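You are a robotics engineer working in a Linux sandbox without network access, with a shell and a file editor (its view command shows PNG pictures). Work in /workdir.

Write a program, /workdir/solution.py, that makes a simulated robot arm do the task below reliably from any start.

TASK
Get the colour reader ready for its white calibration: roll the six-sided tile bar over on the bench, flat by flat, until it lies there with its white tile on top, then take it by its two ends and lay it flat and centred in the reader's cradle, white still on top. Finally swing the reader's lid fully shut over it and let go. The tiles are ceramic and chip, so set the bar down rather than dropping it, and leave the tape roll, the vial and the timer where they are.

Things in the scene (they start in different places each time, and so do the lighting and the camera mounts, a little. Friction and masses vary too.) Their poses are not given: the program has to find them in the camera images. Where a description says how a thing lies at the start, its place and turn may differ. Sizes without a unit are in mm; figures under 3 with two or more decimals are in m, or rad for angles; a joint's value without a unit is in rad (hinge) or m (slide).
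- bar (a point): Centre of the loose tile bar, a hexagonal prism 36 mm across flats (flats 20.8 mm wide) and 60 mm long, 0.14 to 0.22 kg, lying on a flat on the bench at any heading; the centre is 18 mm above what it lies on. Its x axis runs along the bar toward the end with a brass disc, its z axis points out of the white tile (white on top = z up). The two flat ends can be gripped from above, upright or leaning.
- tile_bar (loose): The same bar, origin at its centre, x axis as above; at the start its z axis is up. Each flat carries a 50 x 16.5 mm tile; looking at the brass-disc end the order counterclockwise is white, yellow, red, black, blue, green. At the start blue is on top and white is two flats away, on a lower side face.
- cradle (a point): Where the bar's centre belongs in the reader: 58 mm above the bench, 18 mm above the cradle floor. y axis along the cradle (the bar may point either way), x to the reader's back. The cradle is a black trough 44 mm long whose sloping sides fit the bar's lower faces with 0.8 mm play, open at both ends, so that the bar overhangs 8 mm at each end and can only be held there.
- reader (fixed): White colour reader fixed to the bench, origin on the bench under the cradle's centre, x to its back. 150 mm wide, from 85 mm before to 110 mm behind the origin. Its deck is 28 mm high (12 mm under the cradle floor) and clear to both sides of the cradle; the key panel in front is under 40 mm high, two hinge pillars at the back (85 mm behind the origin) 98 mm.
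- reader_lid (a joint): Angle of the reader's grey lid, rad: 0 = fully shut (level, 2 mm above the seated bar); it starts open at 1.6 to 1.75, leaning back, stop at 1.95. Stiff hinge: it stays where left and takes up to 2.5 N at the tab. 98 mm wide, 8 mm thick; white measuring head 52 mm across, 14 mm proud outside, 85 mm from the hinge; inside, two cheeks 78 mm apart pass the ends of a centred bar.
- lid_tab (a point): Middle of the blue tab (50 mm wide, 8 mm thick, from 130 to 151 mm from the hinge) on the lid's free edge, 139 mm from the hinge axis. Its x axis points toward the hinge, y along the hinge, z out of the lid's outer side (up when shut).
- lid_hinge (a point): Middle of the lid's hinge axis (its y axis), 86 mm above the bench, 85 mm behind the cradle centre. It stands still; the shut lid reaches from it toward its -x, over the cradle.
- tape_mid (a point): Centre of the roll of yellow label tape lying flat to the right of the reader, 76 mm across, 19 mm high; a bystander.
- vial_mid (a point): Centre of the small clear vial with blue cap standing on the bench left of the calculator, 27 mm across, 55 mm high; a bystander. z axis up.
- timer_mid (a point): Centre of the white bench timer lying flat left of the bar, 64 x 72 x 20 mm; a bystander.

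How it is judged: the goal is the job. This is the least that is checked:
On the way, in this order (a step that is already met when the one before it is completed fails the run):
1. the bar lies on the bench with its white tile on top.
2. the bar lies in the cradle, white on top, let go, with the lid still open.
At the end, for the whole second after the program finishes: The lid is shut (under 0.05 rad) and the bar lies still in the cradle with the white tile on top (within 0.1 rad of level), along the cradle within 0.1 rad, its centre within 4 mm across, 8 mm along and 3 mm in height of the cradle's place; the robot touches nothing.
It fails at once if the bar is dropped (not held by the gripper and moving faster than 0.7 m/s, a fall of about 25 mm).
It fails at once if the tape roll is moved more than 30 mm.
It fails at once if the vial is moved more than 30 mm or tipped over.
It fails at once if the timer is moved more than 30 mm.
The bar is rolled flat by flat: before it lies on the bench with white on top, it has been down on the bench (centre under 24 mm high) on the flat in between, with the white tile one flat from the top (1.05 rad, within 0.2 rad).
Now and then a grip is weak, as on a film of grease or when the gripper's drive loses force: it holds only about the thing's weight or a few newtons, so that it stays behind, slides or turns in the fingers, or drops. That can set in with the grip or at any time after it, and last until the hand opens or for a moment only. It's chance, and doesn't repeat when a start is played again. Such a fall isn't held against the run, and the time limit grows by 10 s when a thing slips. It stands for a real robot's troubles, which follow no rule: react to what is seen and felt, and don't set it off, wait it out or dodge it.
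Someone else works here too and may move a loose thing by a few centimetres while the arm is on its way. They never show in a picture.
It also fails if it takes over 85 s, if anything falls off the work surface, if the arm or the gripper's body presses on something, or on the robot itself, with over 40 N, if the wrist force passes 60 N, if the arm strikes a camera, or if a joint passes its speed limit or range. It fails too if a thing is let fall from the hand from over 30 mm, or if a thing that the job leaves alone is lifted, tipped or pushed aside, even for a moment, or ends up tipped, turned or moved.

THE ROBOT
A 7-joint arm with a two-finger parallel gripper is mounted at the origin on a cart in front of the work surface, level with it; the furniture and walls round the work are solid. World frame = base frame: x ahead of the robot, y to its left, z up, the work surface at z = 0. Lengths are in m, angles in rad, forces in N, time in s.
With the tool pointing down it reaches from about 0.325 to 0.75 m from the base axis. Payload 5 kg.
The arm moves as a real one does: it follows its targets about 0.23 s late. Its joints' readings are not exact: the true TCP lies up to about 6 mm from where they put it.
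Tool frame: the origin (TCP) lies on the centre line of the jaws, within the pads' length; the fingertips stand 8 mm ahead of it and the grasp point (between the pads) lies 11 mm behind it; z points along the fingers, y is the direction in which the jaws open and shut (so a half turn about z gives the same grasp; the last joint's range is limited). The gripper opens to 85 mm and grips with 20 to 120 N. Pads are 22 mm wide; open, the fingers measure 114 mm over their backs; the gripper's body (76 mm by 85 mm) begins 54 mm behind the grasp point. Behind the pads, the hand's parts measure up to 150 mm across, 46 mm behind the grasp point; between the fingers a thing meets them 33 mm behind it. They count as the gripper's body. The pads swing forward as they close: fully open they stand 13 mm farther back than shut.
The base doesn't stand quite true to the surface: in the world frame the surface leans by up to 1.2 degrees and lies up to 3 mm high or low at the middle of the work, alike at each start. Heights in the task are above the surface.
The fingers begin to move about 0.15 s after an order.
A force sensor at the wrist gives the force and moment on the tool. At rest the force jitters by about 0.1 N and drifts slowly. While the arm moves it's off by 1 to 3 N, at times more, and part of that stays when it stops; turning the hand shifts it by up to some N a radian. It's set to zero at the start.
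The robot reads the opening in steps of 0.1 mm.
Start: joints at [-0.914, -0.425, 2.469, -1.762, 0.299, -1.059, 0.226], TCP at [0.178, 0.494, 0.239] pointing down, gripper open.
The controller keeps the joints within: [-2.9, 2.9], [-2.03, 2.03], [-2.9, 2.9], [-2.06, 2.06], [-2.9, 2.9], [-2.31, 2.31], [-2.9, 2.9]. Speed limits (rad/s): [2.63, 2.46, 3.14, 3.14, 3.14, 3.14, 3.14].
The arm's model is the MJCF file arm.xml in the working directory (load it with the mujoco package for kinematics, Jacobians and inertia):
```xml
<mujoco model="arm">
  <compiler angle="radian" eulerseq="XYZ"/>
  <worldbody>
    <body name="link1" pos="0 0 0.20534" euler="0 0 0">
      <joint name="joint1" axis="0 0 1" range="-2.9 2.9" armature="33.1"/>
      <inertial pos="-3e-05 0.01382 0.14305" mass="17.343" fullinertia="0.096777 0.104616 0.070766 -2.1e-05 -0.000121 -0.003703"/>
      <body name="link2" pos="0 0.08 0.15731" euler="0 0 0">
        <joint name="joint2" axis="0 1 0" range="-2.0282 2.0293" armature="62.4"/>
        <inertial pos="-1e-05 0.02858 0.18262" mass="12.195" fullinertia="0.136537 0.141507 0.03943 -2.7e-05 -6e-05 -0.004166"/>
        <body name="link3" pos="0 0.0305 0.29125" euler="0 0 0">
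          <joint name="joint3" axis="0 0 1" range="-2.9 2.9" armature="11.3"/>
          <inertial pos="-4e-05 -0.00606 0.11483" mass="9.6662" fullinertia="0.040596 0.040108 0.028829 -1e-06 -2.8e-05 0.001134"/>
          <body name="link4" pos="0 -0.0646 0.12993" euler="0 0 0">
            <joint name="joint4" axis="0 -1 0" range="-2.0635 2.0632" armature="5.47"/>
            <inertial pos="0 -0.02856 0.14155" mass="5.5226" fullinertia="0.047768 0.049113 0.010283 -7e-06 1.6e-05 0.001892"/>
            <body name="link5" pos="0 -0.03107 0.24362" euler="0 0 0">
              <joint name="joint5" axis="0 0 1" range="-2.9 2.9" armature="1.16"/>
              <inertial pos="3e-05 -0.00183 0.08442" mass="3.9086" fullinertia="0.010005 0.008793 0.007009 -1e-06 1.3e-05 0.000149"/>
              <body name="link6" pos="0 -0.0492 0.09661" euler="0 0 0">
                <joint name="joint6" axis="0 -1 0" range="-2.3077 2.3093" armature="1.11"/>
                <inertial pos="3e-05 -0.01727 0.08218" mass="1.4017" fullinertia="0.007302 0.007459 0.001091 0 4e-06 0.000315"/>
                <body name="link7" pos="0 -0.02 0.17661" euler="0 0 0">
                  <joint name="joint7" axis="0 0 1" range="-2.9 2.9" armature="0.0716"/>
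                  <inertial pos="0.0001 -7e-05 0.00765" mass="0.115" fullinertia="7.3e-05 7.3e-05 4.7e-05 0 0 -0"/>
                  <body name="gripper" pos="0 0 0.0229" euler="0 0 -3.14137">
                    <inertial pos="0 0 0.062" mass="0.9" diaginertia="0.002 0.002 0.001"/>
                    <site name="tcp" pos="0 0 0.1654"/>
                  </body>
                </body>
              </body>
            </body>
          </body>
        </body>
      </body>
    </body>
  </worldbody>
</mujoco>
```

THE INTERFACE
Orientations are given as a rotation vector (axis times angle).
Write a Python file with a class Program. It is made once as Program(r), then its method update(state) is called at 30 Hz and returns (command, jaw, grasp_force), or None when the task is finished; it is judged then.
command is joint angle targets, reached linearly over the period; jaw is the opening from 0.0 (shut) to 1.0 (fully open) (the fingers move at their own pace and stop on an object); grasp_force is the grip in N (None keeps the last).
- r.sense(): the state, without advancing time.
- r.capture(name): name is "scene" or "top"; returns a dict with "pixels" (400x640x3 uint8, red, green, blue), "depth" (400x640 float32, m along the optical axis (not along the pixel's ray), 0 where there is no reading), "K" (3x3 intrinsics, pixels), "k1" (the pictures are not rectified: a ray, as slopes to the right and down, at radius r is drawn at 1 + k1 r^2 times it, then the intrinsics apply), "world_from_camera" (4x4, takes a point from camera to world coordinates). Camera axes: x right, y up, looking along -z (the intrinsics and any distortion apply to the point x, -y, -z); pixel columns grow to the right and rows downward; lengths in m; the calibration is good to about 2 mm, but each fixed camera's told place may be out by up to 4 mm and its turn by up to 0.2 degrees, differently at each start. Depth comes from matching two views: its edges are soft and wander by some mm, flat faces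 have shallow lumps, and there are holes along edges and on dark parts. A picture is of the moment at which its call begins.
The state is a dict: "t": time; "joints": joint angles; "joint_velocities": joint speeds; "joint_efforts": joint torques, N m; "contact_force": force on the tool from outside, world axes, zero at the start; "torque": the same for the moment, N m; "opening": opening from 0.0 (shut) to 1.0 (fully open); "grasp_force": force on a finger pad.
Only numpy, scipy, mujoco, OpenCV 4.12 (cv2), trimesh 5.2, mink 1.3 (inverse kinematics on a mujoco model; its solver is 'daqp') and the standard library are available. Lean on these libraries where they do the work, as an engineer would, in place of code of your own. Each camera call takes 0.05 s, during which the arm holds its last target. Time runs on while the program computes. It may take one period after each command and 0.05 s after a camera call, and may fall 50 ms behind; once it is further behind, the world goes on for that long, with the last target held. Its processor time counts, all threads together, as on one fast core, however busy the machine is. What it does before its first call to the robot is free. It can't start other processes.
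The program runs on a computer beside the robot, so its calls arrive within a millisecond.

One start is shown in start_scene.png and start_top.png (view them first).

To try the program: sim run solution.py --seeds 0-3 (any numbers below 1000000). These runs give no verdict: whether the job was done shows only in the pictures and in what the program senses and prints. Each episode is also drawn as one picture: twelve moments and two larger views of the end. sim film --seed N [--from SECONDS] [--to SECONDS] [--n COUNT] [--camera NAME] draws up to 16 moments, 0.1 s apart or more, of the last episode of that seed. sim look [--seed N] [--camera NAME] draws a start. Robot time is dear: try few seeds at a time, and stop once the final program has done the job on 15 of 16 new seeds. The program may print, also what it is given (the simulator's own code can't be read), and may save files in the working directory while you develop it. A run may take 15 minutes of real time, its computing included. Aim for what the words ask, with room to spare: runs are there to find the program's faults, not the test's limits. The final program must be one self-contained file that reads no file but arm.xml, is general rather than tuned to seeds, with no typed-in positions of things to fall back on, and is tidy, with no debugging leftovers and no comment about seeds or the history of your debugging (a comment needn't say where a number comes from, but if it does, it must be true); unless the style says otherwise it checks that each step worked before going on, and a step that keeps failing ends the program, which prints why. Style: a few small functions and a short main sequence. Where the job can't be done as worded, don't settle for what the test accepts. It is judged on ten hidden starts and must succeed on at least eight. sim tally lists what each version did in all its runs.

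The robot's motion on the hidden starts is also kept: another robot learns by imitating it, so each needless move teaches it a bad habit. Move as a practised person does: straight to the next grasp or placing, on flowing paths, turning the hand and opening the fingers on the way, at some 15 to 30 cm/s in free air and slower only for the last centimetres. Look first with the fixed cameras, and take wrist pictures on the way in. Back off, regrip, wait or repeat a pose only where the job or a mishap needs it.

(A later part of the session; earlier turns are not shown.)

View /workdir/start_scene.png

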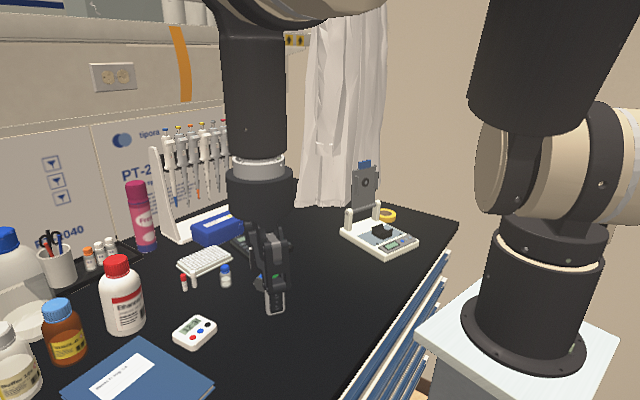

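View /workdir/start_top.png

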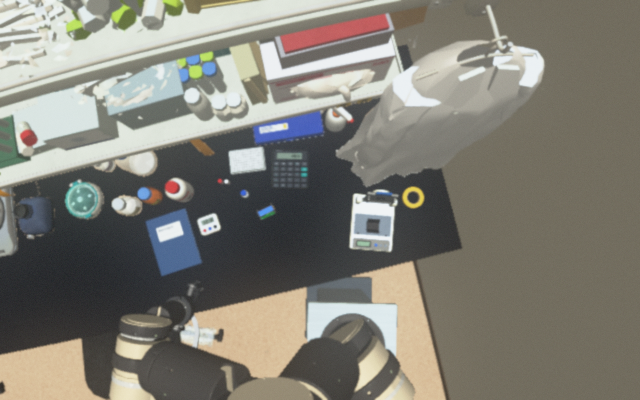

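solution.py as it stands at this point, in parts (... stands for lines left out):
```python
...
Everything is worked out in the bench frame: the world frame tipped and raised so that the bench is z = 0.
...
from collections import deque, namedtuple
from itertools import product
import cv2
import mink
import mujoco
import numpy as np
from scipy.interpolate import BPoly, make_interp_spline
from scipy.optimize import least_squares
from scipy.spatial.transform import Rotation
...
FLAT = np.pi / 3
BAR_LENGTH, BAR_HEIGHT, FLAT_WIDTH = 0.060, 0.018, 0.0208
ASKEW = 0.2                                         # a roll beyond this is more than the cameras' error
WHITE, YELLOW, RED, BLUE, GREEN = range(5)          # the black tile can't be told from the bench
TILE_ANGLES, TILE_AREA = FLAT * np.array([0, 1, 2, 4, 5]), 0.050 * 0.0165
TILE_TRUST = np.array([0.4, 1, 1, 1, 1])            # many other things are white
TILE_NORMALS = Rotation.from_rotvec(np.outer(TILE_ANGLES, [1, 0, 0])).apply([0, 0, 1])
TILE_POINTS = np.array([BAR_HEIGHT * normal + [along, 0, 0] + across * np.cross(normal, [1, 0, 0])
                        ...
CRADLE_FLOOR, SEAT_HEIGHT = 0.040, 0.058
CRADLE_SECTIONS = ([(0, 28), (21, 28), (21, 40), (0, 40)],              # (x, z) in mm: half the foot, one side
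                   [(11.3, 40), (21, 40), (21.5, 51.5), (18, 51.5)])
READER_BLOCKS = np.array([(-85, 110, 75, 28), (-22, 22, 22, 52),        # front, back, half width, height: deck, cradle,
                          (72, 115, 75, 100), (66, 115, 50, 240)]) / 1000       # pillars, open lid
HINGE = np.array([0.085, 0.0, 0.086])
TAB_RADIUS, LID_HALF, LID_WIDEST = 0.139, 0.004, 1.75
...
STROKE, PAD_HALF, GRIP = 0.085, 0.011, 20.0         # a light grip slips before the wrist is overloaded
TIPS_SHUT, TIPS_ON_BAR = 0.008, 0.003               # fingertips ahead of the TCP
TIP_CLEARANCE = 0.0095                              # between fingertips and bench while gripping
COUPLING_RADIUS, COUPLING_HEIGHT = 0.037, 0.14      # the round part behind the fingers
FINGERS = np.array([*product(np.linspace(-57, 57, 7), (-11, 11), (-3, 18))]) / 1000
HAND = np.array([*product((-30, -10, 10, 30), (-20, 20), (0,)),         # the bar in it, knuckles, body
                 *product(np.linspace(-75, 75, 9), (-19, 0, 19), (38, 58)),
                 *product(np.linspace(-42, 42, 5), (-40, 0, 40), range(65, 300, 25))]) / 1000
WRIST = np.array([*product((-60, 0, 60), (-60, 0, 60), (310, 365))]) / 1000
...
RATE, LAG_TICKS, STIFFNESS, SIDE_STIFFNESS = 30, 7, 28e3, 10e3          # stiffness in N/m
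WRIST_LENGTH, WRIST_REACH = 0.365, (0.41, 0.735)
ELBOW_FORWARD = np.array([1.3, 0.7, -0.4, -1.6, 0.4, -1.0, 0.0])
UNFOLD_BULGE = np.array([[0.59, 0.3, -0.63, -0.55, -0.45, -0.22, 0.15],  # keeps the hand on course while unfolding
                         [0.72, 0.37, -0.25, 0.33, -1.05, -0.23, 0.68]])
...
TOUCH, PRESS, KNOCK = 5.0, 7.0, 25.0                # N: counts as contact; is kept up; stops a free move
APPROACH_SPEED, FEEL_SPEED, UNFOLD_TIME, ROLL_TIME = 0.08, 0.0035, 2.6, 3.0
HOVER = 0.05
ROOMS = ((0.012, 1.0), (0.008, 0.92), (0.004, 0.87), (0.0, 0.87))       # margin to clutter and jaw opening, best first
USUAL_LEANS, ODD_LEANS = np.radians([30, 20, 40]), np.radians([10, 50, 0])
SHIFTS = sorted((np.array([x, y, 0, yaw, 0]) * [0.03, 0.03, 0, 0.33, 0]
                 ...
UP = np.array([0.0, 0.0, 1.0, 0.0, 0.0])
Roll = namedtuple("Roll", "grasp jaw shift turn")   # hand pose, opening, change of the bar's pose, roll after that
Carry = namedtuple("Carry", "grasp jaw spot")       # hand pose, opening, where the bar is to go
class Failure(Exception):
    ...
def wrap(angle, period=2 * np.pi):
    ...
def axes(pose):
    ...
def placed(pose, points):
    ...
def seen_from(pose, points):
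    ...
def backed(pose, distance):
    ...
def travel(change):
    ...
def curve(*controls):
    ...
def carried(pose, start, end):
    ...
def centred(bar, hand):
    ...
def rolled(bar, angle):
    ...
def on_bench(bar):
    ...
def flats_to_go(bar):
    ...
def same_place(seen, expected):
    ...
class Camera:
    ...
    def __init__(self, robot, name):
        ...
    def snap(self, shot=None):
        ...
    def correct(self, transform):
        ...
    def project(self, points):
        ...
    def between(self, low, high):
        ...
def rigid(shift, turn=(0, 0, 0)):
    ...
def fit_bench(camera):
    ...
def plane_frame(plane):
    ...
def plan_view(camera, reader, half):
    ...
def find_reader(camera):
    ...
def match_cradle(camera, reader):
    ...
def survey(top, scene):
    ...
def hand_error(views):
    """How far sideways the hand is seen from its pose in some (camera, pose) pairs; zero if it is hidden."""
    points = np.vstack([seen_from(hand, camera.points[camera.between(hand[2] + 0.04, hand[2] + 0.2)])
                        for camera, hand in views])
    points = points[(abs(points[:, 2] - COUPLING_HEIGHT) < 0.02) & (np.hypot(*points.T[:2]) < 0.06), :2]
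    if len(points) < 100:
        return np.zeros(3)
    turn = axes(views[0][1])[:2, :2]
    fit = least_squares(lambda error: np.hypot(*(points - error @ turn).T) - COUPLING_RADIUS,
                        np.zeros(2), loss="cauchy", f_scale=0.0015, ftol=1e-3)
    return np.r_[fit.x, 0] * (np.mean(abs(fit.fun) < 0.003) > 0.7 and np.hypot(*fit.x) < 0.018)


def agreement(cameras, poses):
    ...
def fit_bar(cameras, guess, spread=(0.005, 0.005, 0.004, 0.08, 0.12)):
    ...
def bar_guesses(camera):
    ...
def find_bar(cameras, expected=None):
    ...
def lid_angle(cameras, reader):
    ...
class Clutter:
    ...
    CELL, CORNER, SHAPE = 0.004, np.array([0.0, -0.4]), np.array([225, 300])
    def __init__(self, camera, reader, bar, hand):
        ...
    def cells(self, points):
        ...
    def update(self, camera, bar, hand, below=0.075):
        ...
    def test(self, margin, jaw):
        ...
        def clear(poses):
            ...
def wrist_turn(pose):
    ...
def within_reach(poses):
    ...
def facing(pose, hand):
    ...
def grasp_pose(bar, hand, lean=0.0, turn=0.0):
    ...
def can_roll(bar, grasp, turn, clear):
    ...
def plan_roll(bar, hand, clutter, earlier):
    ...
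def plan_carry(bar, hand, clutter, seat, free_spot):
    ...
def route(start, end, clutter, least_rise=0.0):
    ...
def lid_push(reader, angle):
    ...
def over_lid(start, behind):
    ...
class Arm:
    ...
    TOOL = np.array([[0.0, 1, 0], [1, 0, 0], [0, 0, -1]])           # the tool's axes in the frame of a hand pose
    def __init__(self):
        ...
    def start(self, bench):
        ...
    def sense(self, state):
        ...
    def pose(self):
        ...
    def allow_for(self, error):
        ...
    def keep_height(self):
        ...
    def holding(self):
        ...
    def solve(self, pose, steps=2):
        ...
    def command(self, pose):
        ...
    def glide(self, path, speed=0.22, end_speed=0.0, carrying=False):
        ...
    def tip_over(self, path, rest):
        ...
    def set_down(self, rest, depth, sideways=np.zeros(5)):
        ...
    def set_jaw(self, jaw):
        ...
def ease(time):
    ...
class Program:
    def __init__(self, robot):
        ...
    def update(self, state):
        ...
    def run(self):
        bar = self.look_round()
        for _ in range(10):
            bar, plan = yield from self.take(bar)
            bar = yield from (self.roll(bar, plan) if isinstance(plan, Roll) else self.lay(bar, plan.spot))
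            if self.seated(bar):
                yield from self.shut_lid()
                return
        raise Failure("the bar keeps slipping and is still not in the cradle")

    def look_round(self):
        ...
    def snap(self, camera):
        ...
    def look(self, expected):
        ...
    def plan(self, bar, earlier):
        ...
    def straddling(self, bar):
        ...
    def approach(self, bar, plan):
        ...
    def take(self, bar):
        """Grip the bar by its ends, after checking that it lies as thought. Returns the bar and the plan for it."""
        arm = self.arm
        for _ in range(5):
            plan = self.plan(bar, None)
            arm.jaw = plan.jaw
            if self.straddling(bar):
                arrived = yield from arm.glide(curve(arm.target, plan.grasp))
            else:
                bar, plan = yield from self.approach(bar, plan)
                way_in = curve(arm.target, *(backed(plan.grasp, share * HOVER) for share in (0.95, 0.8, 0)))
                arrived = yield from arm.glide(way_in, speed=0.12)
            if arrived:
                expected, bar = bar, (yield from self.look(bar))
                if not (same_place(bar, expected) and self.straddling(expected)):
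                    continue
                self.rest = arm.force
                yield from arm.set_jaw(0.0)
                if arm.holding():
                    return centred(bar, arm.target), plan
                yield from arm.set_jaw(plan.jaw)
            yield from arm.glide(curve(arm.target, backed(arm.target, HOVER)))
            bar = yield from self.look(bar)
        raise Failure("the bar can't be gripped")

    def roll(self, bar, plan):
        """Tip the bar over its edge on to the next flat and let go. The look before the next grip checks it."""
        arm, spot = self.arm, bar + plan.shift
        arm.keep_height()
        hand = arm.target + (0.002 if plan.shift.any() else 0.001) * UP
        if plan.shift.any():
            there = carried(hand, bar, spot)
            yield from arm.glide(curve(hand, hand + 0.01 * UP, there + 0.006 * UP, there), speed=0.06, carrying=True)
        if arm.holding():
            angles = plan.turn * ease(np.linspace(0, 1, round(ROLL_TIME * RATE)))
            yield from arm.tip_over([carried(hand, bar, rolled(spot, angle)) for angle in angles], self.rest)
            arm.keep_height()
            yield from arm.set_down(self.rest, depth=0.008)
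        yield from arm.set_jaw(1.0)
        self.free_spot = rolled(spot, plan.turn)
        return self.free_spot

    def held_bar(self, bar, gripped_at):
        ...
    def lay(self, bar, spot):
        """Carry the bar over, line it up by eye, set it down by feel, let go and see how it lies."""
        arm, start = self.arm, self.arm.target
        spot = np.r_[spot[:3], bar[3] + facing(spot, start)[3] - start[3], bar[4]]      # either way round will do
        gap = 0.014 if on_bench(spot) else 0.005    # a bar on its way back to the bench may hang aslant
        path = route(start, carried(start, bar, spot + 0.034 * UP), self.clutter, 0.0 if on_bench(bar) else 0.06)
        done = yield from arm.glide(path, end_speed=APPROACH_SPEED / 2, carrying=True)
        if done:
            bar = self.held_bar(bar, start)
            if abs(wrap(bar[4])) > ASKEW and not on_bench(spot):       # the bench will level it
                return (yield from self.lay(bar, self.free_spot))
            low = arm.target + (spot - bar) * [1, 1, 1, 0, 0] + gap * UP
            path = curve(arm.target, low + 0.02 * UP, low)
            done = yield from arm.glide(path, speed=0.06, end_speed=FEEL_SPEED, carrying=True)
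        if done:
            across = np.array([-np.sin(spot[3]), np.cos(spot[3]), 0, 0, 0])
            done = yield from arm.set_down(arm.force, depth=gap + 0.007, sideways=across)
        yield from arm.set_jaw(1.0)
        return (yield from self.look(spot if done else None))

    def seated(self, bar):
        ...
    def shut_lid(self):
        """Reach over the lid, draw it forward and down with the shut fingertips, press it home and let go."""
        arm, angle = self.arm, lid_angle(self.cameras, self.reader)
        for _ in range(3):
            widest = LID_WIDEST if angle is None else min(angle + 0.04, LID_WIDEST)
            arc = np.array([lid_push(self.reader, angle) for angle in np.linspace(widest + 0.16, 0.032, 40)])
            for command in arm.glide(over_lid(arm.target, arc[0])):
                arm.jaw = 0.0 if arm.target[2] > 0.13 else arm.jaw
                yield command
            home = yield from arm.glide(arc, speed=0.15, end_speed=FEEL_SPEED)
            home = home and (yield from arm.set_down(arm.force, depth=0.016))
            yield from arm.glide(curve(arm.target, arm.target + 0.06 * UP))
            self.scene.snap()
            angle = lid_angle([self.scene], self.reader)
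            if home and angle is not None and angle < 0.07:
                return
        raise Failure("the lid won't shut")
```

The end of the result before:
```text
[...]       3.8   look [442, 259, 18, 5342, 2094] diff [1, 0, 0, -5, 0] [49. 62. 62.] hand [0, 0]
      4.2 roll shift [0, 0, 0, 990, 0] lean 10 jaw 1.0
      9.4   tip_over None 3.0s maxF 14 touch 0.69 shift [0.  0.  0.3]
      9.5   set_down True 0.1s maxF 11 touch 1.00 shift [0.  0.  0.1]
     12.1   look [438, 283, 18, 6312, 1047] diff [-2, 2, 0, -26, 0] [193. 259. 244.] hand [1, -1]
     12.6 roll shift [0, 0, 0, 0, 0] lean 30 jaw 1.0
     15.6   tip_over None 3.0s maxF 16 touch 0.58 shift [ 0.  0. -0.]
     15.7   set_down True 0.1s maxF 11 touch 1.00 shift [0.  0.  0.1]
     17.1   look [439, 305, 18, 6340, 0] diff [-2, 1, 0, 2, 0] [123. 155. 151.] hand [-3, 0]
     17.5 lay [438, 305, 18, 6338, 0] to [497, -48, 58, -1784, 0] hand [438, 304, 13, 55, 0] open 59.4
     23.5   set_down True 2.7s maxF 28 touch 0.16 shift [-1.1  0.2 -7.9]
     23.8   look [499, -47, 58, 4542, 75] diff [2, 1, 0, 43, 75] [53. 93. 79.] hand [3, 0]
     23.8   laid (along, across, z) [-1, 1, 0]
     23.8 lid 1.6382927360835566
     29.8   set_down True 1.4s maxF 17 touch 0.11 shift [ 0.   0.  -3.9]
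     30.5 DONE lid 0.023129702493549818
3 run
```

```bash
cd /workdir && python - <<'E'
s=open('solution.py').read()
def rep(a,b):
    global s
    assert s.count(a)==1,a
    s=s.replace(a,b)
rep("np.hypot(*fit.x) < 0.018","np.hypot(*fit.x) < 0.025")
rep("""                if not (same_place(bar, expected) and self.straddling(expected)):
                    continue
""","""                if not (same_place(bar, expected) and self.straddling(expected)):
                    print("The bar is not lying as expected; going by what is seen.")
                    continue
""")
rep("""                yield from arm.set_jaw(plan.jaw)
""","""                yield from arm.set_jaw(plan.jaw)
            print("The grip has missed; backing off.")
""")
rep("""            if abs(wrap(bar[4])) > ASKEW and not on_bench(spot):       # the bench will level it
""","""            if abs(wrap(bar[4])) > ASKEW and not on_bench(spot):
                print("The bar has turned in the fingers; taking it back to the bench to level it.")
""")
rep("""        yield from arm.set_jaw(1.0)
        return (yield from self.look(spot if done else None))""","""        if not done:
            print("The bar has slipped; looking for it.")
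        yield from arm.set_jaw(1.0)
        return (yield from self.look(spot if done else None))""")
rep("""                return
        raise Failure("the lid won't shut")""","""                return
            print("The lid is not seen to be shut.")
        raise Failure("the lid won't shut")""")
rep("""                yield from self.shut_lid()
                return
""","""                yield from self.shut_lid()
                print("Done: the bar is in the cradle, white on top, and the lid is shut.")
                return
""")
open('solution.py','w').write(s)
E
awk 'length>120' solution.py; python -m pyflakes solution.py 2>&1 | head; wc -l solution.py; sed -n 1,135p solution.py
```

```bash
cd /workdir && sed -n '/^# -* planning/,$p' solution.py
```

```text
798 solution.py
"""Roll the tile bar white side up, lay it in the reader's cradle and shut the lid.

Everything is worked out in the bench frame: the world frame tipped and raised so that the bench is z = 0.
A pose is (x, y, z, yaw, roll). For the bar, yaw is the heading of its axis and roll is 0 with white on top.
For the hand, the point is the TCP, yaw is the heading of the jaws' travel and roll is its lean about that line.
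"""
from collections import deque, namedtuple
from itertools import product

import cv2
import mink
import mujoco
import numpy as np
from scipy.interpolate import BPoly, make_interp_spline
from scipy.optimize import least_squares
from scipy.spatial.transform import Rotation

cv2.setNumThreads(1)

# The bar.
FLAT = np.pi / 3
BAR_LENGTH, BAR_HEIGHT, FLAT_WIDTH = 0.060, 0.018, 0.0208
ASKEW = 0.2                                         # a roll beyond this is more than the cameras' error
WHITE, YELLOW, RED, BLUE, GREEN = range(5)          # the black tile can't be told from the bench
TILE_ANGLES, TILE_AREA = FLAT * np.array([0, 1, 2, 4, 5]), 0.050 * 0.0165
TILE_TRUST = np.array([0.4, 1, 1, 1, 1])            # many other things are white
TILE_NORMALS = Rotation.from_rotvec(np.outer(TILE_ANGLES, [1, 0, 0])).apply([0, 0, 1])
TILE_POINTS = np.array([BAR_HEIGHT * normal + [along, 0, 0] + across * np.cross(normal, [1, 0, 0])
                        for normal in TILE_NORMALS
                        for along, across in product(np.linspace(-0.023, 0.023, 10), (-0.0055, 0, 0.0055))])

# The reader, in its own frame.
CRADLE_FLOOR, SEAT_HEIGHT = 0.040, 0.058
CRADLE_SECTIONS = ([(0, 28), (21, 28), (21, 40), (0, 40)],              # (x, z) in mm: half the foot, one side
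                   [(11.3, 40), (21, 40), (21.5, 51.5), (18, 51.5)])
READER_BLOCKS = np.array([(-85, 110, 75, 28), (-22, 22, 22, 52),        # front, back, half width, height: deck, cradle,
                          (72, 115, 75, 100), (66, 115, 50, 240)]) / 1000       # pillars, open lid
HINGE = np.array([0.085, 0.0, 0.086])
TAB_RADIUS, LID_HALF, LID_WIDEST = 0.139, 0.004, 1.75

# The hand.
STROKE, PAD_HALF, GRIP = 0.085, 0.011, 20.0         # a light grip slips before the wrist is overloaded
TIPS_SHUT, TIPS_ON_BAR = 0.008, 0.003               # fingertips ahead of the TCP
TIP_CLEARANCE = 0.0095                              # between fingertips and bench while gripping
COUPLING_RADIUS, COUPLING_HEIGHT = 0.037, 0.14      # the round part behind the fingers
FINGERS = np.array([*product(np.linspace(-57, 57, 7), (-11, 11), (-3, 18))]) / 1000
HAND = np.array([*product((-30, -10, 10, 30), (-20, 20), (0,)),         # the bar in it, knuckles, body
                 *product(np.linspace(-75, 75, 9), (-19, 0, 19), (38, 58)),
                 *product(np.linspace(-42, 42, 5), (-40, 0, 40), range(65, 300, 25))]) / 1000
WRIST = np.array([*product((-60, 0, 60), (-60, 0, 60), (310, 365))]) / 1000

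# The arm.
RATE, LAG_TICKS, STIFFNESS, SIDE_STIFFNESS = 30, 7, 28e3, 10e3          # stiffness in N/m
WRIST_LENGTH, WRIST_REACH = 0.365, (0.41, 0.735)
ELBOW_FORWARD = np.array([1.3, 0.7, -0.4, -1.6, 0.4, -1.0, 0.0])
UNFOLD_BULGE = np.array([[0.59, 0.3, -0.63, -0.55, -0.45, -0.22, 0.15],  # keeps the hand on course while unfolding
                         [0.72, 0.37, -0.25, 0.33, -1.05, -0.23, 0.68]])

# The moves.
TOUCH, PRESS, KNOCK = 5.0, 7.0, 25.0                # N: counts as contact; is kept up; stops a free move
APPROACH_SPEED, FEEL_SPEED, UNFOLD_TIME, ROLL_TIME = 0.08, 0.0035, 2.6, 3.0
HOVER = 0.05
ROOMS = ((0.012, 1.0), (0.008, 0.92), (0.004, 0.87), (0.0, 0.87))       # margin to clutter and jaw opening, best first
USUAL_LEANS, ODD_LEANS = np.radians([30, 20, 40]), np.radians([10, 50, 0])
SHIFTS = sorted((np.array([x, y, 0, yaw, 0]) * [0.03, 0.03, 0, 0.33, 0]
                 for x, y, yaw in product(range(-3, 4), range(-3, 4), range(-4, 5))),
                key=lambda shift: np.linalg.norm(shift * [1, 1, 0, 0.07, 0]))
UP = np.array([0.0, 0.0, 1.0, 0.0, 0.0])

Roll = namedtuple("Roll", "grasp jaw shift turn")   # hand pose, opening, change of the bar's pose, roll after that
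Carry = namedtuple("Carry", "grasp jaw spot")       # hand pose, opening, where the bar is to go


class Failure(Exception):
    """A step has failed for good."""


# ---------------------------------------------------------------- geometry

def wrap(angle, period=2 * np.pi):
    return (angle + period / 2) % period - period / 2


def axes(pose):
    """Rotation matrix of a pose, or of each in an array of poses."""
    yaw, roll = pose.T[3:]
    c, s, cr, sr = np.cos(yaw), np.sin(yaw), np.cos(roll), np.sin(roll)
    return np.array([[c, s, 0 * c], [-s * cr, c * cr, sr], [s * sr, -c * sr, cr]]).T


def placed(pose, points):
    """Points of a pose's frame in the bench frame."""
    return points @ axes(pose).T + pose[:3]


def seen_from(pose, points):
    """Points of the bench frame in a pose's frame."""
    return (points - pose[:3]) @ axes(pose)


def backed(pose, distance):
    """The pose moved along its own z axis; for the hand that is away from the fingertips."""
    return np.r_[placed(pose, [0, 0, distance]), pose[3:]]


def travel(change):
    """Length of a change of hand pose, with the turns counted by how far they swing the fingers and the wrist."""
    return np.linalg.norm(change * [1, 1, 1, 0.1, 0.3], axis=-1)


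def curve(*controls):
    """Poses along the Bezier curve with these control poses."""
    return BPoly(np.array(controls)[:, None], [0, 1])(np.linspace(0, 1, 60))


def carried(pose, start, end):
    """Where the hand goes when the bar in it goes from start to end, or the bar when the hand does."""
    sense = np.sign(np.cos(pose[3] - start[3]))
    return np.r_[placed(end, seen_from(start, pose[:3])), pose[3:] + (end - start)[3:] * [1, sense]]


def centred(bar, hand):
    """The bar after the pads have closed on its ends, which lines it up and slides it along its axis."""
    axis = np.array([np.cos(hand[3]), np.sin(hand[3]), 0, 0, 0])
    return bar + axis * (axis @ (hand - bar)) + [0, 0, 0, wrap(hand[3] - bar[3], np.pi), 0]


def rolled(bar, angle):
    """The bar after tipping over its lower edge by an angle of up to one flat."""
    ahead = -np.sign(angle) * np.array([-np.sin(bar[3]), np.cos(bar[3]), 0, 0, 0])
    tilt = abs(angle) - FLAT / 2
    return bar + FLAT_WIDTH * (0.5 + np.sin(tilt)) * ahead + [0, 0, FLAT_WIDTH * np.cos(tilt) - BAR_HEIGHT, 0, angle]


def on_bench(bar):
```

```text
# ---------------------------------------------------------------- planning

class Clutter:
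    """Height map of everything on the bench but the bar."""
    CELL, CORNER, SHAPE = 0.004, np.array([0.0, -0.4]), np.array([225, 300])

    def __init__(self, camera, reader, bar, hand):
        self.heights, self.reader = np.zeros((2, *self.SHAPE), np.float32)
        for front, back, side, height in READER_BLOCKS:
            block = np.mgrid[front:back:0.002, -side:side:0.002, 0:1].reshape(3, -1).T
            self.reader[self.cells(placed(reader, block))] = height
        self.update(camera, bar, hand, below=0.4)

    def cells(self, points):
        index = np.int32((points[..., :2] - self.CORNER) / self.CELL).clip(0, self.SHAPE - 1)
        return index[..., 0], index[..., 1]

    def update(self, camera, bar, hand, below=0.075):
        """Enter what the camera sees; what it can't see stays as it was."""
        raw = np.nan_to_num(camera.points[..., 2], nan=1.0)
        sharp, smooth = cv2.medianBlur(raw, 3), cv2.medianBlur(raw, 5)
        seen = (cv2.dilate(sharp, np.ones((9, 9))) < below) & (raw < below)         # depth smears round tall things
        heights = np.where(smooth > 0.008, cv2.dilate(sharp, np.ones((3, 3))), 0)
        points = np.c_[camera.points[seen][:, :2], heights[seen]]
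        on_bar = np.all(abs(seen_from(bar * [1, 1, 1, 1, 0], points)[:, :2]) < [0.042, 0.033], axis=1)
        on_hand = np.all(abs(seen_from(hand, points) - [0, 0, 0.2]) < [0.1, 0.06, 0.225], axis=1)
        points = points[~on_bar & ~on_hand]
        fresh = np.full(self.SHAPE, -1, np.float32)
        np.maximum.at(fresh, self.cells(points), points[:, 2])
        self.heights = np.maximum(np.where(fresh > -1, fresh, self.heights), self.reader)

    def test(self, margin, jaw):
        """A function that tells whether hand and wrist keep a margin from everything at all of some poses."""
        size = 2 * round(margin / self.CELL) + 1
        tops = cv2.dilate(self.heights, cv2.getStructuringElement(cv2.MORPH_ELLIPSE, (size, size)))
        tops = np.where(tops > 0, tops + margin, -1)
        body = np.vstack([FINGERS * [1 - (1 - jaw) * STROKE / 0.114, 1, 1], HAND, WRIST])

        def clear(poses):
            poses = np.reshape(poses, (-1, 5))
            turns = axes(poses)
            points = body @ turns.transpose(0, 2, 1) + poses[:, None, :3]
            left = np.cross(turns[..., 2], poses[:, :3] * [1, 1, 0]) / np.hypot(poses[:, :1], poses[:, 1:2])
            points = np.hstack([points, points[:, -len(WRIST):] + 0.08 * left[:, None]])   # the wrist juts out
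            return np.all(points[..., 2] > tops[self.cells(points)])
        return clear


def wrist_turn(pose):
    """Roughly the last joint's angle at a hand pose."""
    return np.arctan2(pose[1], pose[0]) - np.pi / 2 - 0.25 - pose[3]


def within_reach(poses):
    radii = [np.hypot(*backed(pose, WRIST_LENGTH)[:2]) for pose in poses]
    return WRIST_REACH[0] < min(radii) and max(radii) < WRIST_REACH[1] and all(abs(wrist_turn(p)) < 2 for p in poses)


def facing(pose, hand):
    """Of a hand pose and its half turn, which grips alike, the one that suits the wrist and is near the hand."""
    half_turns = round((0.7 * wrist_turn(pose) + 0.3 * (hand[3] - pose[3])) / np.pi)
    return np.r_[pose[:3], pose[3] + half_turns * np.pi, pose[4] * (-1) ** half_turns]


def grasp_pose(bar, hand, lean=0.0, turn=0.0):
    """Hand pose on the bar's ends, leaning against a coming turn, as deep as the fingertips' clearance allows."""
    steepest = max(lean, abs(turn) - lean)
    depth = (BAR_HEIGHT - TIP_CLEARANCE - PAD_HALF * np.sin(steepest)) / np.cos(steepest)
    return facing(backed(np.r_[bar[:4], -np.sign(turn) * lean], TIPS_ON_BAR - depth), hand)


def can_roll(bar, grasp, turn, clear):
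    """Whether the bar can be rolled in this grasp, and on to white and picked up without being shifted."""
    poses = [carried(grasp, bar, rolled(bar, share * turn)) for share in (0, 0.33, 0.67, 1)]
    if not (within_reach(poses) and clear(poses)):
        return False
    bar = rolled(bar, turn)
    if flats_to_go(bar) == 0:
        return clear([grasp_pose(bar, grasp)])
    return any(can_roll(bar, grasp_pose(bar, grasp, lean, turn), turn, clear) for lean in USUAL_LEANS)


def plan_roll(bar, hand, clutter, earlier):
    """Roll the bar where it lies or, if reach or clutter forbid that, after the least shift and turn; else None."""
    turn = FLAT * np.sign(flats_to_go(bar))
    choices = [(room, leans, SHIFTS) for room, leans in product(ROOMS, (USUAL_LEANS, ODD_LEANS))]
    if isinstance(earlier, Roll):                   # keep to the plan under way if it is still good
        choices.insert(0, ((0.008, earlier.jaw), [abs(earlier.grasp[4])], [earlier.shift]))
    for (margin, jaw), leans, shifts in choices:
        clear, roomy = clutter.test(margin, jaw), clutter.test(max(margin, 0.008), 1.0)
        grasps = [grasp_pose(bar, hand, lean, turn) for lean in leans]
        grasps = [grasp for grasp in grasps if within_reach([grasp]) and clear([grasp, backed(grasp, HOVER)])]
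        for shift, grasp in product(shifts, grasps):
            there = carried(grasp, bar, bar + shift)
            if can_roll(bar + shift, there, turn, roomy) and clear(np.linspace(grasp, there, 5)):
                return Roll(grasp, jaw, shift, turn)
    return None


def plan_carry(bar, hand, clutter, seat, free_spot):
    """Carry the bar to the cradle or, if it has slipped into an awkward place, back to where it last lay free."""
    for lift, (margin, jaw) in product(np.arange(8) * 0.003, ROOMS[:-1]):
        grasp = grasp_pose(bar, hand) + lift * UP
        if clutter.test(margin, jaw)([grasp]):
            spot = seat if on_bench(bar) and not flats_to_go(bar) and lift < 0.01 else free_spot
            if np.linalg.norm((spot - bar)[:3]) < 0.02:
                raise Failure("there is no room to roll the bar or to grip it properly")
            return Carry(grasp, jaw, spot)
    raise Failure("the bar lies where the fingers can't get at its ends")


def route(start, end, clutter, least_rise=0.0):
    """The lowest and straightest arch from one hand pose to another that clears the clutter."""
    clear, middle = clutter.test(*ROOMS[0]), np.r_[(start + end)[:4] / 2, start[4]]
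    inward = -np.r_[middle[:2], 0, 0, 0] / np.hypot(*middle[:2])
    for rise, bow in product(least_rise + np.array([0.0, 0.04, 0.08]), (0.0, 0.07, 0.15)):
        path = curve(start, backed(start, 0.8 * max(end[2] - start[2], 0) + rise), middle + rise * UP + bow * inward,
                     backed(end, 0.02 + rise), end)
        if clear([pose for pose in path[::3] if min(np.hypot(*(pose - p)[:2]) for p in (start, end)) > 0.02]):
            break
    return path


def lid_push(reader, angle):
    """Hand pose with the front edge of the shut fingertips on the tab, leaning to keep the wrist from the shelf."""
    lid = np.r_[placed(reader, HINGE), reader[3] - np.pi / 2, -angle]
    edge = np.r_[placed(lid, [0, -(TAB_RADIUS + 0.007 - 0.007 * angle), LID_HALF]), lid[3], 0.21 * angle]
    return np.r_[placed(edge, [0, PAD_HALF, TIPS_SHUT]), edge[3:]]


def over_lid(start, behind):
    """Path up in front of the lid, over its tab and down behind it."""
    top = behind[2] + 0.075
    return curve(start, np.r_[start[:2], top - 0.05, start[3:]], np.r_[start[:2], top, behind[3], 0],
                 behind + 0.075 * UP, behind + 0.045 * UP, behind)


# ---------------------------------------------------------------- moving

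class Arm:
    """Moves the hand. Its motions are generators that yield one command per period."""
    TOOL = np.array([[0.0, 1, 0], [1, 0, 0], [0, 0, -1]])           # the tool's axes in the frame of a hand pose

    def __init__(self):
        model = mujoco.MjModel.from_xml_path("arm.xml")
        self.solved, self.measured = mink.Configuration(model, ELBOW_FORWARD), mink.Configuration(model)
        self.tcp_task = mink.FrameTask("tcp", "site", position_cost=1.0, orientation_cost=0.3)
        self.elbow_task = mink.PostureTask(model, cost=[0, 0, 0.02, 0, 0, 0, 0], gain=0.03)
        self.elbow_task.set_target(ELBOW_FORWARD)
        self.limits = [mink.ConfigurationLimit(model, min_distance_from_limits=0.03)]
        self.joint_range = model.jnt_range.T * 0.99
        self.jaw, self.speed, self.ticks = 1.0, 0.0, 0
        self.tared_at, self.drift_sums = None, np.c_[0.5 * np.eye(3), np.zeros(3)]

    def start(self, bench):
        """The arm starts folded backward, in which it can't reach in close; it unfolds during its first move."""
        self.bench = bench
        self.target = self.pose()
        self.folded = self.state["joints"] - self.solve(self.target, steps=60)

    def sense(self, state):
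        """Take in a state. The force sensor's offset turns with the hand; it is learnt while the hand is empty."""
        self.state = state
        self.measured.update(state["joints"])
        self.tcp = self.measured.get_transform_frame_to_world("tcp", "site").as_matrix()
        self.tared_at = self.tcp if self.tared_at is None else self.tared_at
        turned = (self.tcp - self.tared_at)[:3, :3]
        if state["opening"] > 0.8:
            self.drift_sums += turned.T @ np.c_[turned, state["contact_force"]]
        self.force = state["contact_force"] - turned @ np.linalg.solve(self.drift_sums[:, :3], self.drift_sums[:, 3])

    def pose(self):
        """The hand's pose by the joint readings."""
        tcp = np.linalg.solve(self.bench, self.tcp)
        yaw, _, lean = Rotation.from_matrix(tcp[:3, :3] @ self.TOOL).as_euler("ZYX")
        near = self.target[3] if self.ticks else 0.0
        return np.r_[tcp[:3, 3], near + wrap(yaw - near), lean]

    def allow_for(self, error):
        """From now on take the hand to be this far from where the joint readings put it."""
        self.bench, self.target = self.bench @ rigid(-error), self.target + np.r_[error, 0, 0]

    def keep_height(self):
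        """A moving hand may ride above its target and drop when it stops; raise the target to the hand."""
        self.target = self.target + max(self.pose()[2] - self.target[2], 0) * UP

    def holding(self):
        """Whether the shut fingers stand on the bar's ends, which are farther apart if it lies aslant."""
        return -0.004 < self.state["opening"] * STROKE - BAR_LENGTH < 0.012

    def solve(self, pose, steps=2):
        tcp = np.eye(4)
        tcp[:3, :3], tcp[:3, 3] = axes(pose) @ self.TOOL, pose[:3]
        self.tcp_task.set_target(mink.SE3.from_matrix(self.bench @ tcp))
        for _ in range(steps):
            step = mink.solve_ik(self.solved, [self.tcp_task, self.elbow_task], 1.0, "daqp", 2e-4, limits=self.limits)
            self.solved.integrate_inplace(step / max(1, abs(step).max() / 0.038), 1.0)
        return self.solved.q

    def command(self, pose):
        self.elbow_task.gain = min(8 * travel(pose - self.target), 0.03)    # the elbow rests when the hand does
        self.target, self.ticks = pose, self.ticks + 1
        share = ease(min(self.ticks / RATE / UNFOLD_TIME, 1.0))
        still_folded = (1 - share) * (self.folded + 3 * share * np.array([1 - share, share]) @ UNFOLD_BULGE)
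        return np.clip(self.solve(pose) + still_folded, *self.joint_range), self.jaw, GRIP

    def glide(self, path, speed=0.22, end_speed=0.0, carrying=False):
        """Follow a path smoothly. Returns False if a knock or the loss of the bar cuts it short."""
        distance = np.r_[0, np.cumsum(travel(np.diff(path, axis=0)) + 1e-9)]
        length = distance[-1]
        ticks = max(round(RATE * (length / speed + 0.45)), round(RATE * UNFOLD_TIME) - self.ticks)
        first, last = np.minimum([self.speed, end_speed], 2 * length * RATE / ticks)
        timing = BPoly.from_derivatives([0, ticks / RATE], [[0, first, 0], [length, last, 0]])
        self.speed = 0.0
        for tick, pose in enumerate(make_interp_spline(distance, path, k=1)(timing(np.arange(1, ticks + 1) / RATE))):
            if tick <= 2 * LAG_TICKS:               # until then the arm may still press on what it is leaving
                rest = self.force
            if np.linalg.norm(self.force - rest) > KNOCK:
                self.target = self.pose()
                return False
            if carrying and not self.holding():
                return False
            yield self.command(pose)
        self.speed = last
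        return True

    def tip_over(self, path, rest):
        """Follow a pose per period, raised or lowered so that what is held stays lightly on the bench."""
        heights, lifts, levels = (deque([first] * LAG_TICKS, LAG_TICKS) for first in (path[0][2], 0.0, 0.0))
        for pose in path:
            load, trailing = (self.force - rest)[2], self.pose()[2] - heights[0]
            if load > TOUCH:                        # what is felt now stems from the oldest command
                level = lifts[0] + max(load / STIFFNESS, trailing)
                lift = level + np.clip(level - levels[0], 0, 0.001) - PRESS / STIFFNESS
            else:                                   # sink, more slowly if the hand is riding above its target
                level = min(levels[-1], lifts[0] + trailing)
                lift = lifts[-1] - FEEL_SPEED / RATE * (1 if trailing < 0.0005 else 0.5)
            for history, value in ((heights, pose[2] + lift), (lifts, lift), (levels, level)):
                history.append(value)
            yield self.command(pose + lift * UP)

    def set_down(self, rest, depth, sideways=np.zeros(5)):
        """Sink until the hand rests on something, giving way along `sideways`. False if nothing is met in `depth`."""
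        start, resting, self.speed = self.target, 0, 0.0
        shifts = deque([(0.0, 0.0)] * LAG_TICKS, LAG_TICKS)
        for _ in range(7 * RATE):
            load, push = np.array([UP[:3], sideways[:3]]) @ (self.force - rest)
            resting = resting + 1 if load > max(TOUCH, 2 * abs(push)) else 0
            if resting > 3 or shifts[0][0] < -depth:
                break
            lift = shifts[0][0] + (load - PRESS) / STIFFNESS if load > PRESS else shifts[-1][0] - FEEL_SPEED / RATE
            side = shifts[0][1] + push / SIDE_STIFFNESS if abs(push) > 2 else shifts[-1][1]
            shifts.append((lift, side))
            yield self.command(start + lift * UP + side * sideways)
        return resting > 3

    def set_jaw(self, jaw):
        """Move the fingers and wait until they stand on the bar or are clear of it."""
        self.jaw = jaw
        for _ in range(RATE):
            yield self.command(self.target)
            opening, force = self.state["opening"], self.state["grasp_force"]
            if (opening > 0.82) if jaw else (force > GRIP / 2 or opening < 0.6):
                return


def ease(time):
    return time * time * (3 - 2 * time)


# ---------------------------------------------------------------- the job

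class Program:
    def __init__(self, robot):
        self.robot, self.arm = robot, Arm()
        self.top, self.scene = self.cameras = Camera(robot, "top"), Camera(robot, "scene")
        self.steps = self.run()

    def update(self, state):
        self.arm.sense(state)
        try:
            return next(self.steps, None)
        except Failure as failure:
            print("Stopped:", failure)
            return None

    def run(self):
        bar = self.look_round()
        for _ in range(10):
            bar, plan = yield from self.take(bar)
            bar = yield from (self.roll(bar, plan) if isinstance(plan, Roll) else self.lay(bar, plan.spot))
            if self.seated(bar):
                yield from self.shut_lid()
                print("Done: the bar is in the cradle, white on top, and the lid is shut.")
                return
        raise Failure("the bar keeps slipping and is still not in the cradle")

    def look_round(self):
        """Find the bench, the reader, the bar and the clutter."""
        bench, self.reader = survey(self.top, self.scene)
        self.arm.start(bench)
        self.seat = self.reader + [0, 0, SEAT_HEIGHT, -np.pi / 2, 0]
        bar = self.free_spot = find_bar(self.cameras)
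        if bar is None:
            raise Failure("the bar is not in sight")
        self.clutter = Clutter(self.top, self.reader, bar, self.arm.target)
        return bar

    def snap(self, camera):
        """Take a picture. Returns the hand's pose at that moment."""
        self.arm.sense(self.robot.sense())
        camera.snap()
        return self.arm.pose()

    def look(self, expected):
        """Find hand and bar afresh. If the bar is neither seen nor hidden where expected, draw the arm aside."""
        for azimuth in (0.5, 1.0, None):
            self.arm.allow_for(hand_error([(camera, self.snap(camera)) for camera in self.cameras]))
            bar = find_bar(self.cameras, expected)
            if bar is not None:
                return bar
            if expected is not None and agreement(self.cameras, expected[None])[1][0] < 25:
                return expected
            if azimuth is None:
                raise Failure("the bar is lost from sight")
            aside = np.array([0.45 * np.cos(azimuth), 0.45 * np.sin(azimuth), 0.18, azimuth - np.pi / 2, 0])
            yield from self.arm.glide(route(self.arm.target, aside, self.clutter))

    def plan(self, bar, earlier):
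        """What to do next with the bar: roll it or carry it."""
        roll = flats_to_go(bar) and on_bench(bar) and plan_roll(bar, self.arm.target, self.clutter, earlier)
        return roll or plan_carry(bar, self.arm.target, self.clutter, self.seat, self.free_spot)

    def straddling(self, bar):
        """Whether the fingers stand at both ends of the bar."""
        hand = self.arm.target
        return np.all(abs(seen_from(hand, bar[:3])) < [0.01, 0.03, 0.02]) and abs(wrap(hand[3] - bar[3], np.pi)) < 0.15

    def approach(self, bar, plan):
        """Come in above the bar and look again. Returns the bar and the plan as they are now."""
        arm = self.arm
        for _ in range(4):
            yield from arm.glide(route(arm.target, backed(plan.grasp, HOVER), self.clutter), end_speed=APPROACH_SPEED)
            bar = yield from self.look(bar)
            self.clutter.update(self.top, bar, arm.pose())
            plan = self.plan(bar, plan)
            arm.jaw = plan.jaw
            if np.all(abs(backed(plan.grasp, HOVER) - arm.target) < [0.05, 0.05, 0.02, 0.5, 0.4]):
                return bar, plan
            arm.speed = 0.0
        raise Failure("the bar doesn't stay put")

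    def take(self, bar):
        """Grip the bar by its ends, after checking that it lies as thought. Returns the bar and the plan for it."""
        arm = self.arm
        for _ in range(5):
            plan = self.plan(bar, None)
            arm.jaw = plan.jaw
            if self.straddling(bar):
                arrived = yield from arm.glide(curve(arm.target, plan.grasp))
            else:
                bar, plan = yield from self.approach(bar, plan)
                way_in = curve(arm.target, *(backed(plan.grasp, share * HOVER) for share in (0.95, 0.8, 0)))
                arrived = yield from arm.glide(way_in, speed=0.12)
            if arrived:
                expected, bar = bar, (yield from self.look(bar))
                if not (same_place(bar, expected) and self.straddling(expected)):
                    print("The bar is not lying as expected; going by what is seen.")
                    continue
                self.rest = arm.force
                yield from arm.set_jaw(0.0)
                if arm.holding():
                    return centred(bar, arm.target), plan
                yield from arm.set_jaw(plan.jaw)
            print("The grip has missed; backing off.")
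            yield from arm.glide(curve(arm.target, backed(arm.target, HOVER)))
            bar = yield from self.look(bar)
        raise Failure("the bar can't be gripped")

    def roll(self, bar, plan):
        """Tip the bar over its edge on to the next flat and let go. The look before the next grip checks it."""
        arm, spot = self.arm, bar + plan.shift
        arm.keep_height()
        hand = arm.target + (0.002 if plan.shift.any() else 0.001) * UP
        if plan.shift.any():
            there = carried(hand, bar, spot)
            yield from arm.glide(curve(hand, hand + 0.01 * UP, there + 0.006 * UP, there), speed=0.06, carrying=True)
        if arm.holding():
            angles = plan.turn * ease(np.linspace(0, 1, round(ROLL_TIME * RATE)))
            yield from arm.tip_over([carried(hand, bar, rolled(spot, angle)) for angle in angles], self.rest)
            arm.keep_height()
            yield from arm.set_down(self.rest, depth=0.008)
        yield from arm.set_jaw(1.0)
        self.free_spot = rolled(spot, plan.turn)
        return self.free_spot

    def held_bar(self, bar, gripped_at):
        """The bar in the hand as the scene camera sees it or, if it can't, as it was gripped."""
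        held = carried(bar, gripped_at, self.snap(self.scene))
        seen = find_bar([self.scene], held)
        if seen is not None:                        # the pads fix its heading; the rest may have slipped
            held, _ = fit_bar([self.scene], np.r_[seen[:3], held[3], seen[4]], spread=(0.003, 0.003, 0.003, 0, 0.08))
        return carried(held, self.arm.pose(), self.arm.target)

    def lay(self, bar, spot):
        """Carry the bar over, line it up by eye, set it down by feel, let go and see how it lies."""
        arm, start = self.arm, self.arm.target
        spot = np.r_[spot[:3], bar[3] + facing(spot, start)[3] - start[3], bar[4]]      # either way round will do
        gap = 0.014 if on_bench(spot) else 0.005    # a bar on its way back to the bench may hang aslant
        path = route(start, carried(start, bar, spot + 0.034 * UP), self.clutter, 0.0 if on_bench(bar) else 0.06)
        done = yield from arm.glide(path, end_speed=APPROACH_SPEED / 2, carrying=True)
        if done:
            bar = self.held_bar(bar, start)
            if abs(wrap(bar[4])) > ASKEW and not on_bench(spot):
                print("The bar has turned in the fingers; taking it back to the bench to level it.")
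                return (yield from self.lay(bar, self.free_spot))
            low = arm.target + (spot - bar) * [1, 1, 1, 0, 0] + gap * UP
            path = curve(arm.target, low + 0.02 * UP, low)
            done = yield from arm.glide(path, speed=0.06, end_speed=FEEL_SPEED, carrying=True)
        if done:
            across = np.array([-np.sin(spot[3]), np.cos(spot[3]), 0, 0, 0])
            done = yield from arm.set_down(arm.force, depth=gap + 0.007, sideways=across)
        if not done:
            print("The bar has slipped; looking for it.")
        yield from arm.set_jaw(1.0)
        return (yield from self.look(spot if done else None))

    def seated(self, bar):
        return (np.all(abs(seen_from(self.seat, bar[:3])) < [0.006, 0.007, 0.006])
                and abs(wrap(bar[3] - self.seat[3], np.pi)) < 0.15 and abs(wrap(bar[4])) < ASKEW)

    def shut_lid(self):
        """Reach over the lid, draw it forward and down with the shut fingertips, press it home and let go."""
        arm, angle = self.arm, lid_angle(self.cameras, self.reader)
        for _ in range(3):
            widest = LID_WIDEST if angle is None else min(angle + 0.04, LID_WIDEST)
            arc = np.array([lid_push(self.reader, angle) for angle in np.linspace(widest + 0.16, 0.032, 40)])
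            for command in arm.glide(over_lid(arm.target, arc[0])):
                arm.jaw = 0.0 if arm.target[2] > 0.13 else arm.jaw
                yield command
            home = yield from arm.glide(arc, speed=0.15, end_speed=FEEL_SPEED)
            home = home and (yield from arm.set_down(arm.force, depth=0.016))
            yield from arm.glide(curve(arm.target, arm.target + 0.06 * UP))
            self.scene.snap()
            angle = lid_angle([self.scene], self.reader)
            if home and angle is not None and angle < 0.07:
                return
            print("The lid is not seen to be shut.")
        raise Failure("the lid won't shut")
```

```bash
cd /workdir && python - <<'E'
s=open('solution.py').read()
def rep(a,b):
    global s
    assert s.count(a)==1,a
    s=s.replace(a,b)
rep("# a light grip slips before the wrist is overloaded","# a light grip gives way sooner when pressed down")
rep("# keeps the hand on course while unfolding","# steers the unfolding clear of the shelf")
rep("""            yield from arm.set_down(self.rest, depth=0.008)
        yield from arm.set_jaw(1.0)
""","""            yield from arm.set_down(self.rest, depth=0.008)
        if not arm.holding():
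            return (yield from self.recover())
        yield from arm.set_jaw(1.0)
""")
rep("""            print("The bar has slipped; looking for it.")
        yield from arm.set_jaw(1.0)
        return (yield from self.look(spot if done else None))
""","""            return (yield from self.recover())
        yield from arm.set_jaw(1.0)
        return (yield from self.look(spot))

    def recover(self):
        print("The bar has slipped; looking for it.")
        yield from self.arm.set_jaw(1.0)
        return (yield from self.look(None))
""")
rep('''def ease(time):
    return time * time * (3 - 2 * time)


''','')
rep('''def axes(pose):''','''def ease(time):
    return time * time * (3 - 2 * time)


def axes(pose):''')
open('solution.py','w').write(s)
E
awk 'length>120' solution.py; (cd dev; OMP_NUM_THREADS=1 python mc.py 40 | grep -E '^\[|^T|^v |^cl'); sim run solution.py --seeds 100-103
```

```text
[]
T [23.9  24.23 25.57 26.29 26.88 27.37]
v [1.69 1.71 1.78 1.83 1.98 2.03]
cl [14.59 17.35 26.77 26.77 26.77 26.77]
seed 100: ran (31.22 s, 0.09 s of it while the program computed)
  peaks (forces smoothed over 0.04 s; joint_speed as a share of its limit): {'wrist_N': 26.58, 'joint_speed': 0.55}
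  printed:
    Done: the bar is in the cradle, white on top, and the lid is shut.
seed 101: ran (31.52 s, 0.06 s of it while the program computed)
  peaks (forces smoothed over 0.04 s; joint_speed as a share of its limit): {'wrist_N': 22.4, 'joint_speed': 0.58}
  printed:
    Done: the bar is in the cradle, white on top, and the lid is shut.
seed 102: ran (31.34 s, 0.07 s of it while the program computed)
  peaks (forces smoothed over 0.04 s; joint_speed as a share of its limit): {'wrist_N': 25.16, 'joint_speed': 0.64}; upsets: ['tile_bar was moved 26 mm at 1.8 s']
  printed:
    The bar has slipped; looking for it.
    Done: the bar is in the cradle, white on top, and the lid is shut.
seed 103: ran (28.73 s, 0.07 s of it while the program computed)
  peaks (forces smoothed over 0.04 s; joint_speed as a share of its limit): {'wrist_N': 30.48, 'joint_speed': 0.58}; upsets: ['tile_bar was moved 18 mm at 1.9 s']
  printed:
    Done: the bar is in the cradle, white on top, and the lid is shut.
seed 100 drawn, picture: /workdir/pics/film_38_100.png
seed 101 drawn, picture: /workdir/pics/film_38_101.png
seed 102 drawn, picture: /workdir/pics/film_38_102.png
seed 103 drawn, picture: /workdir/pics/film_38_103.png
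4 run
```

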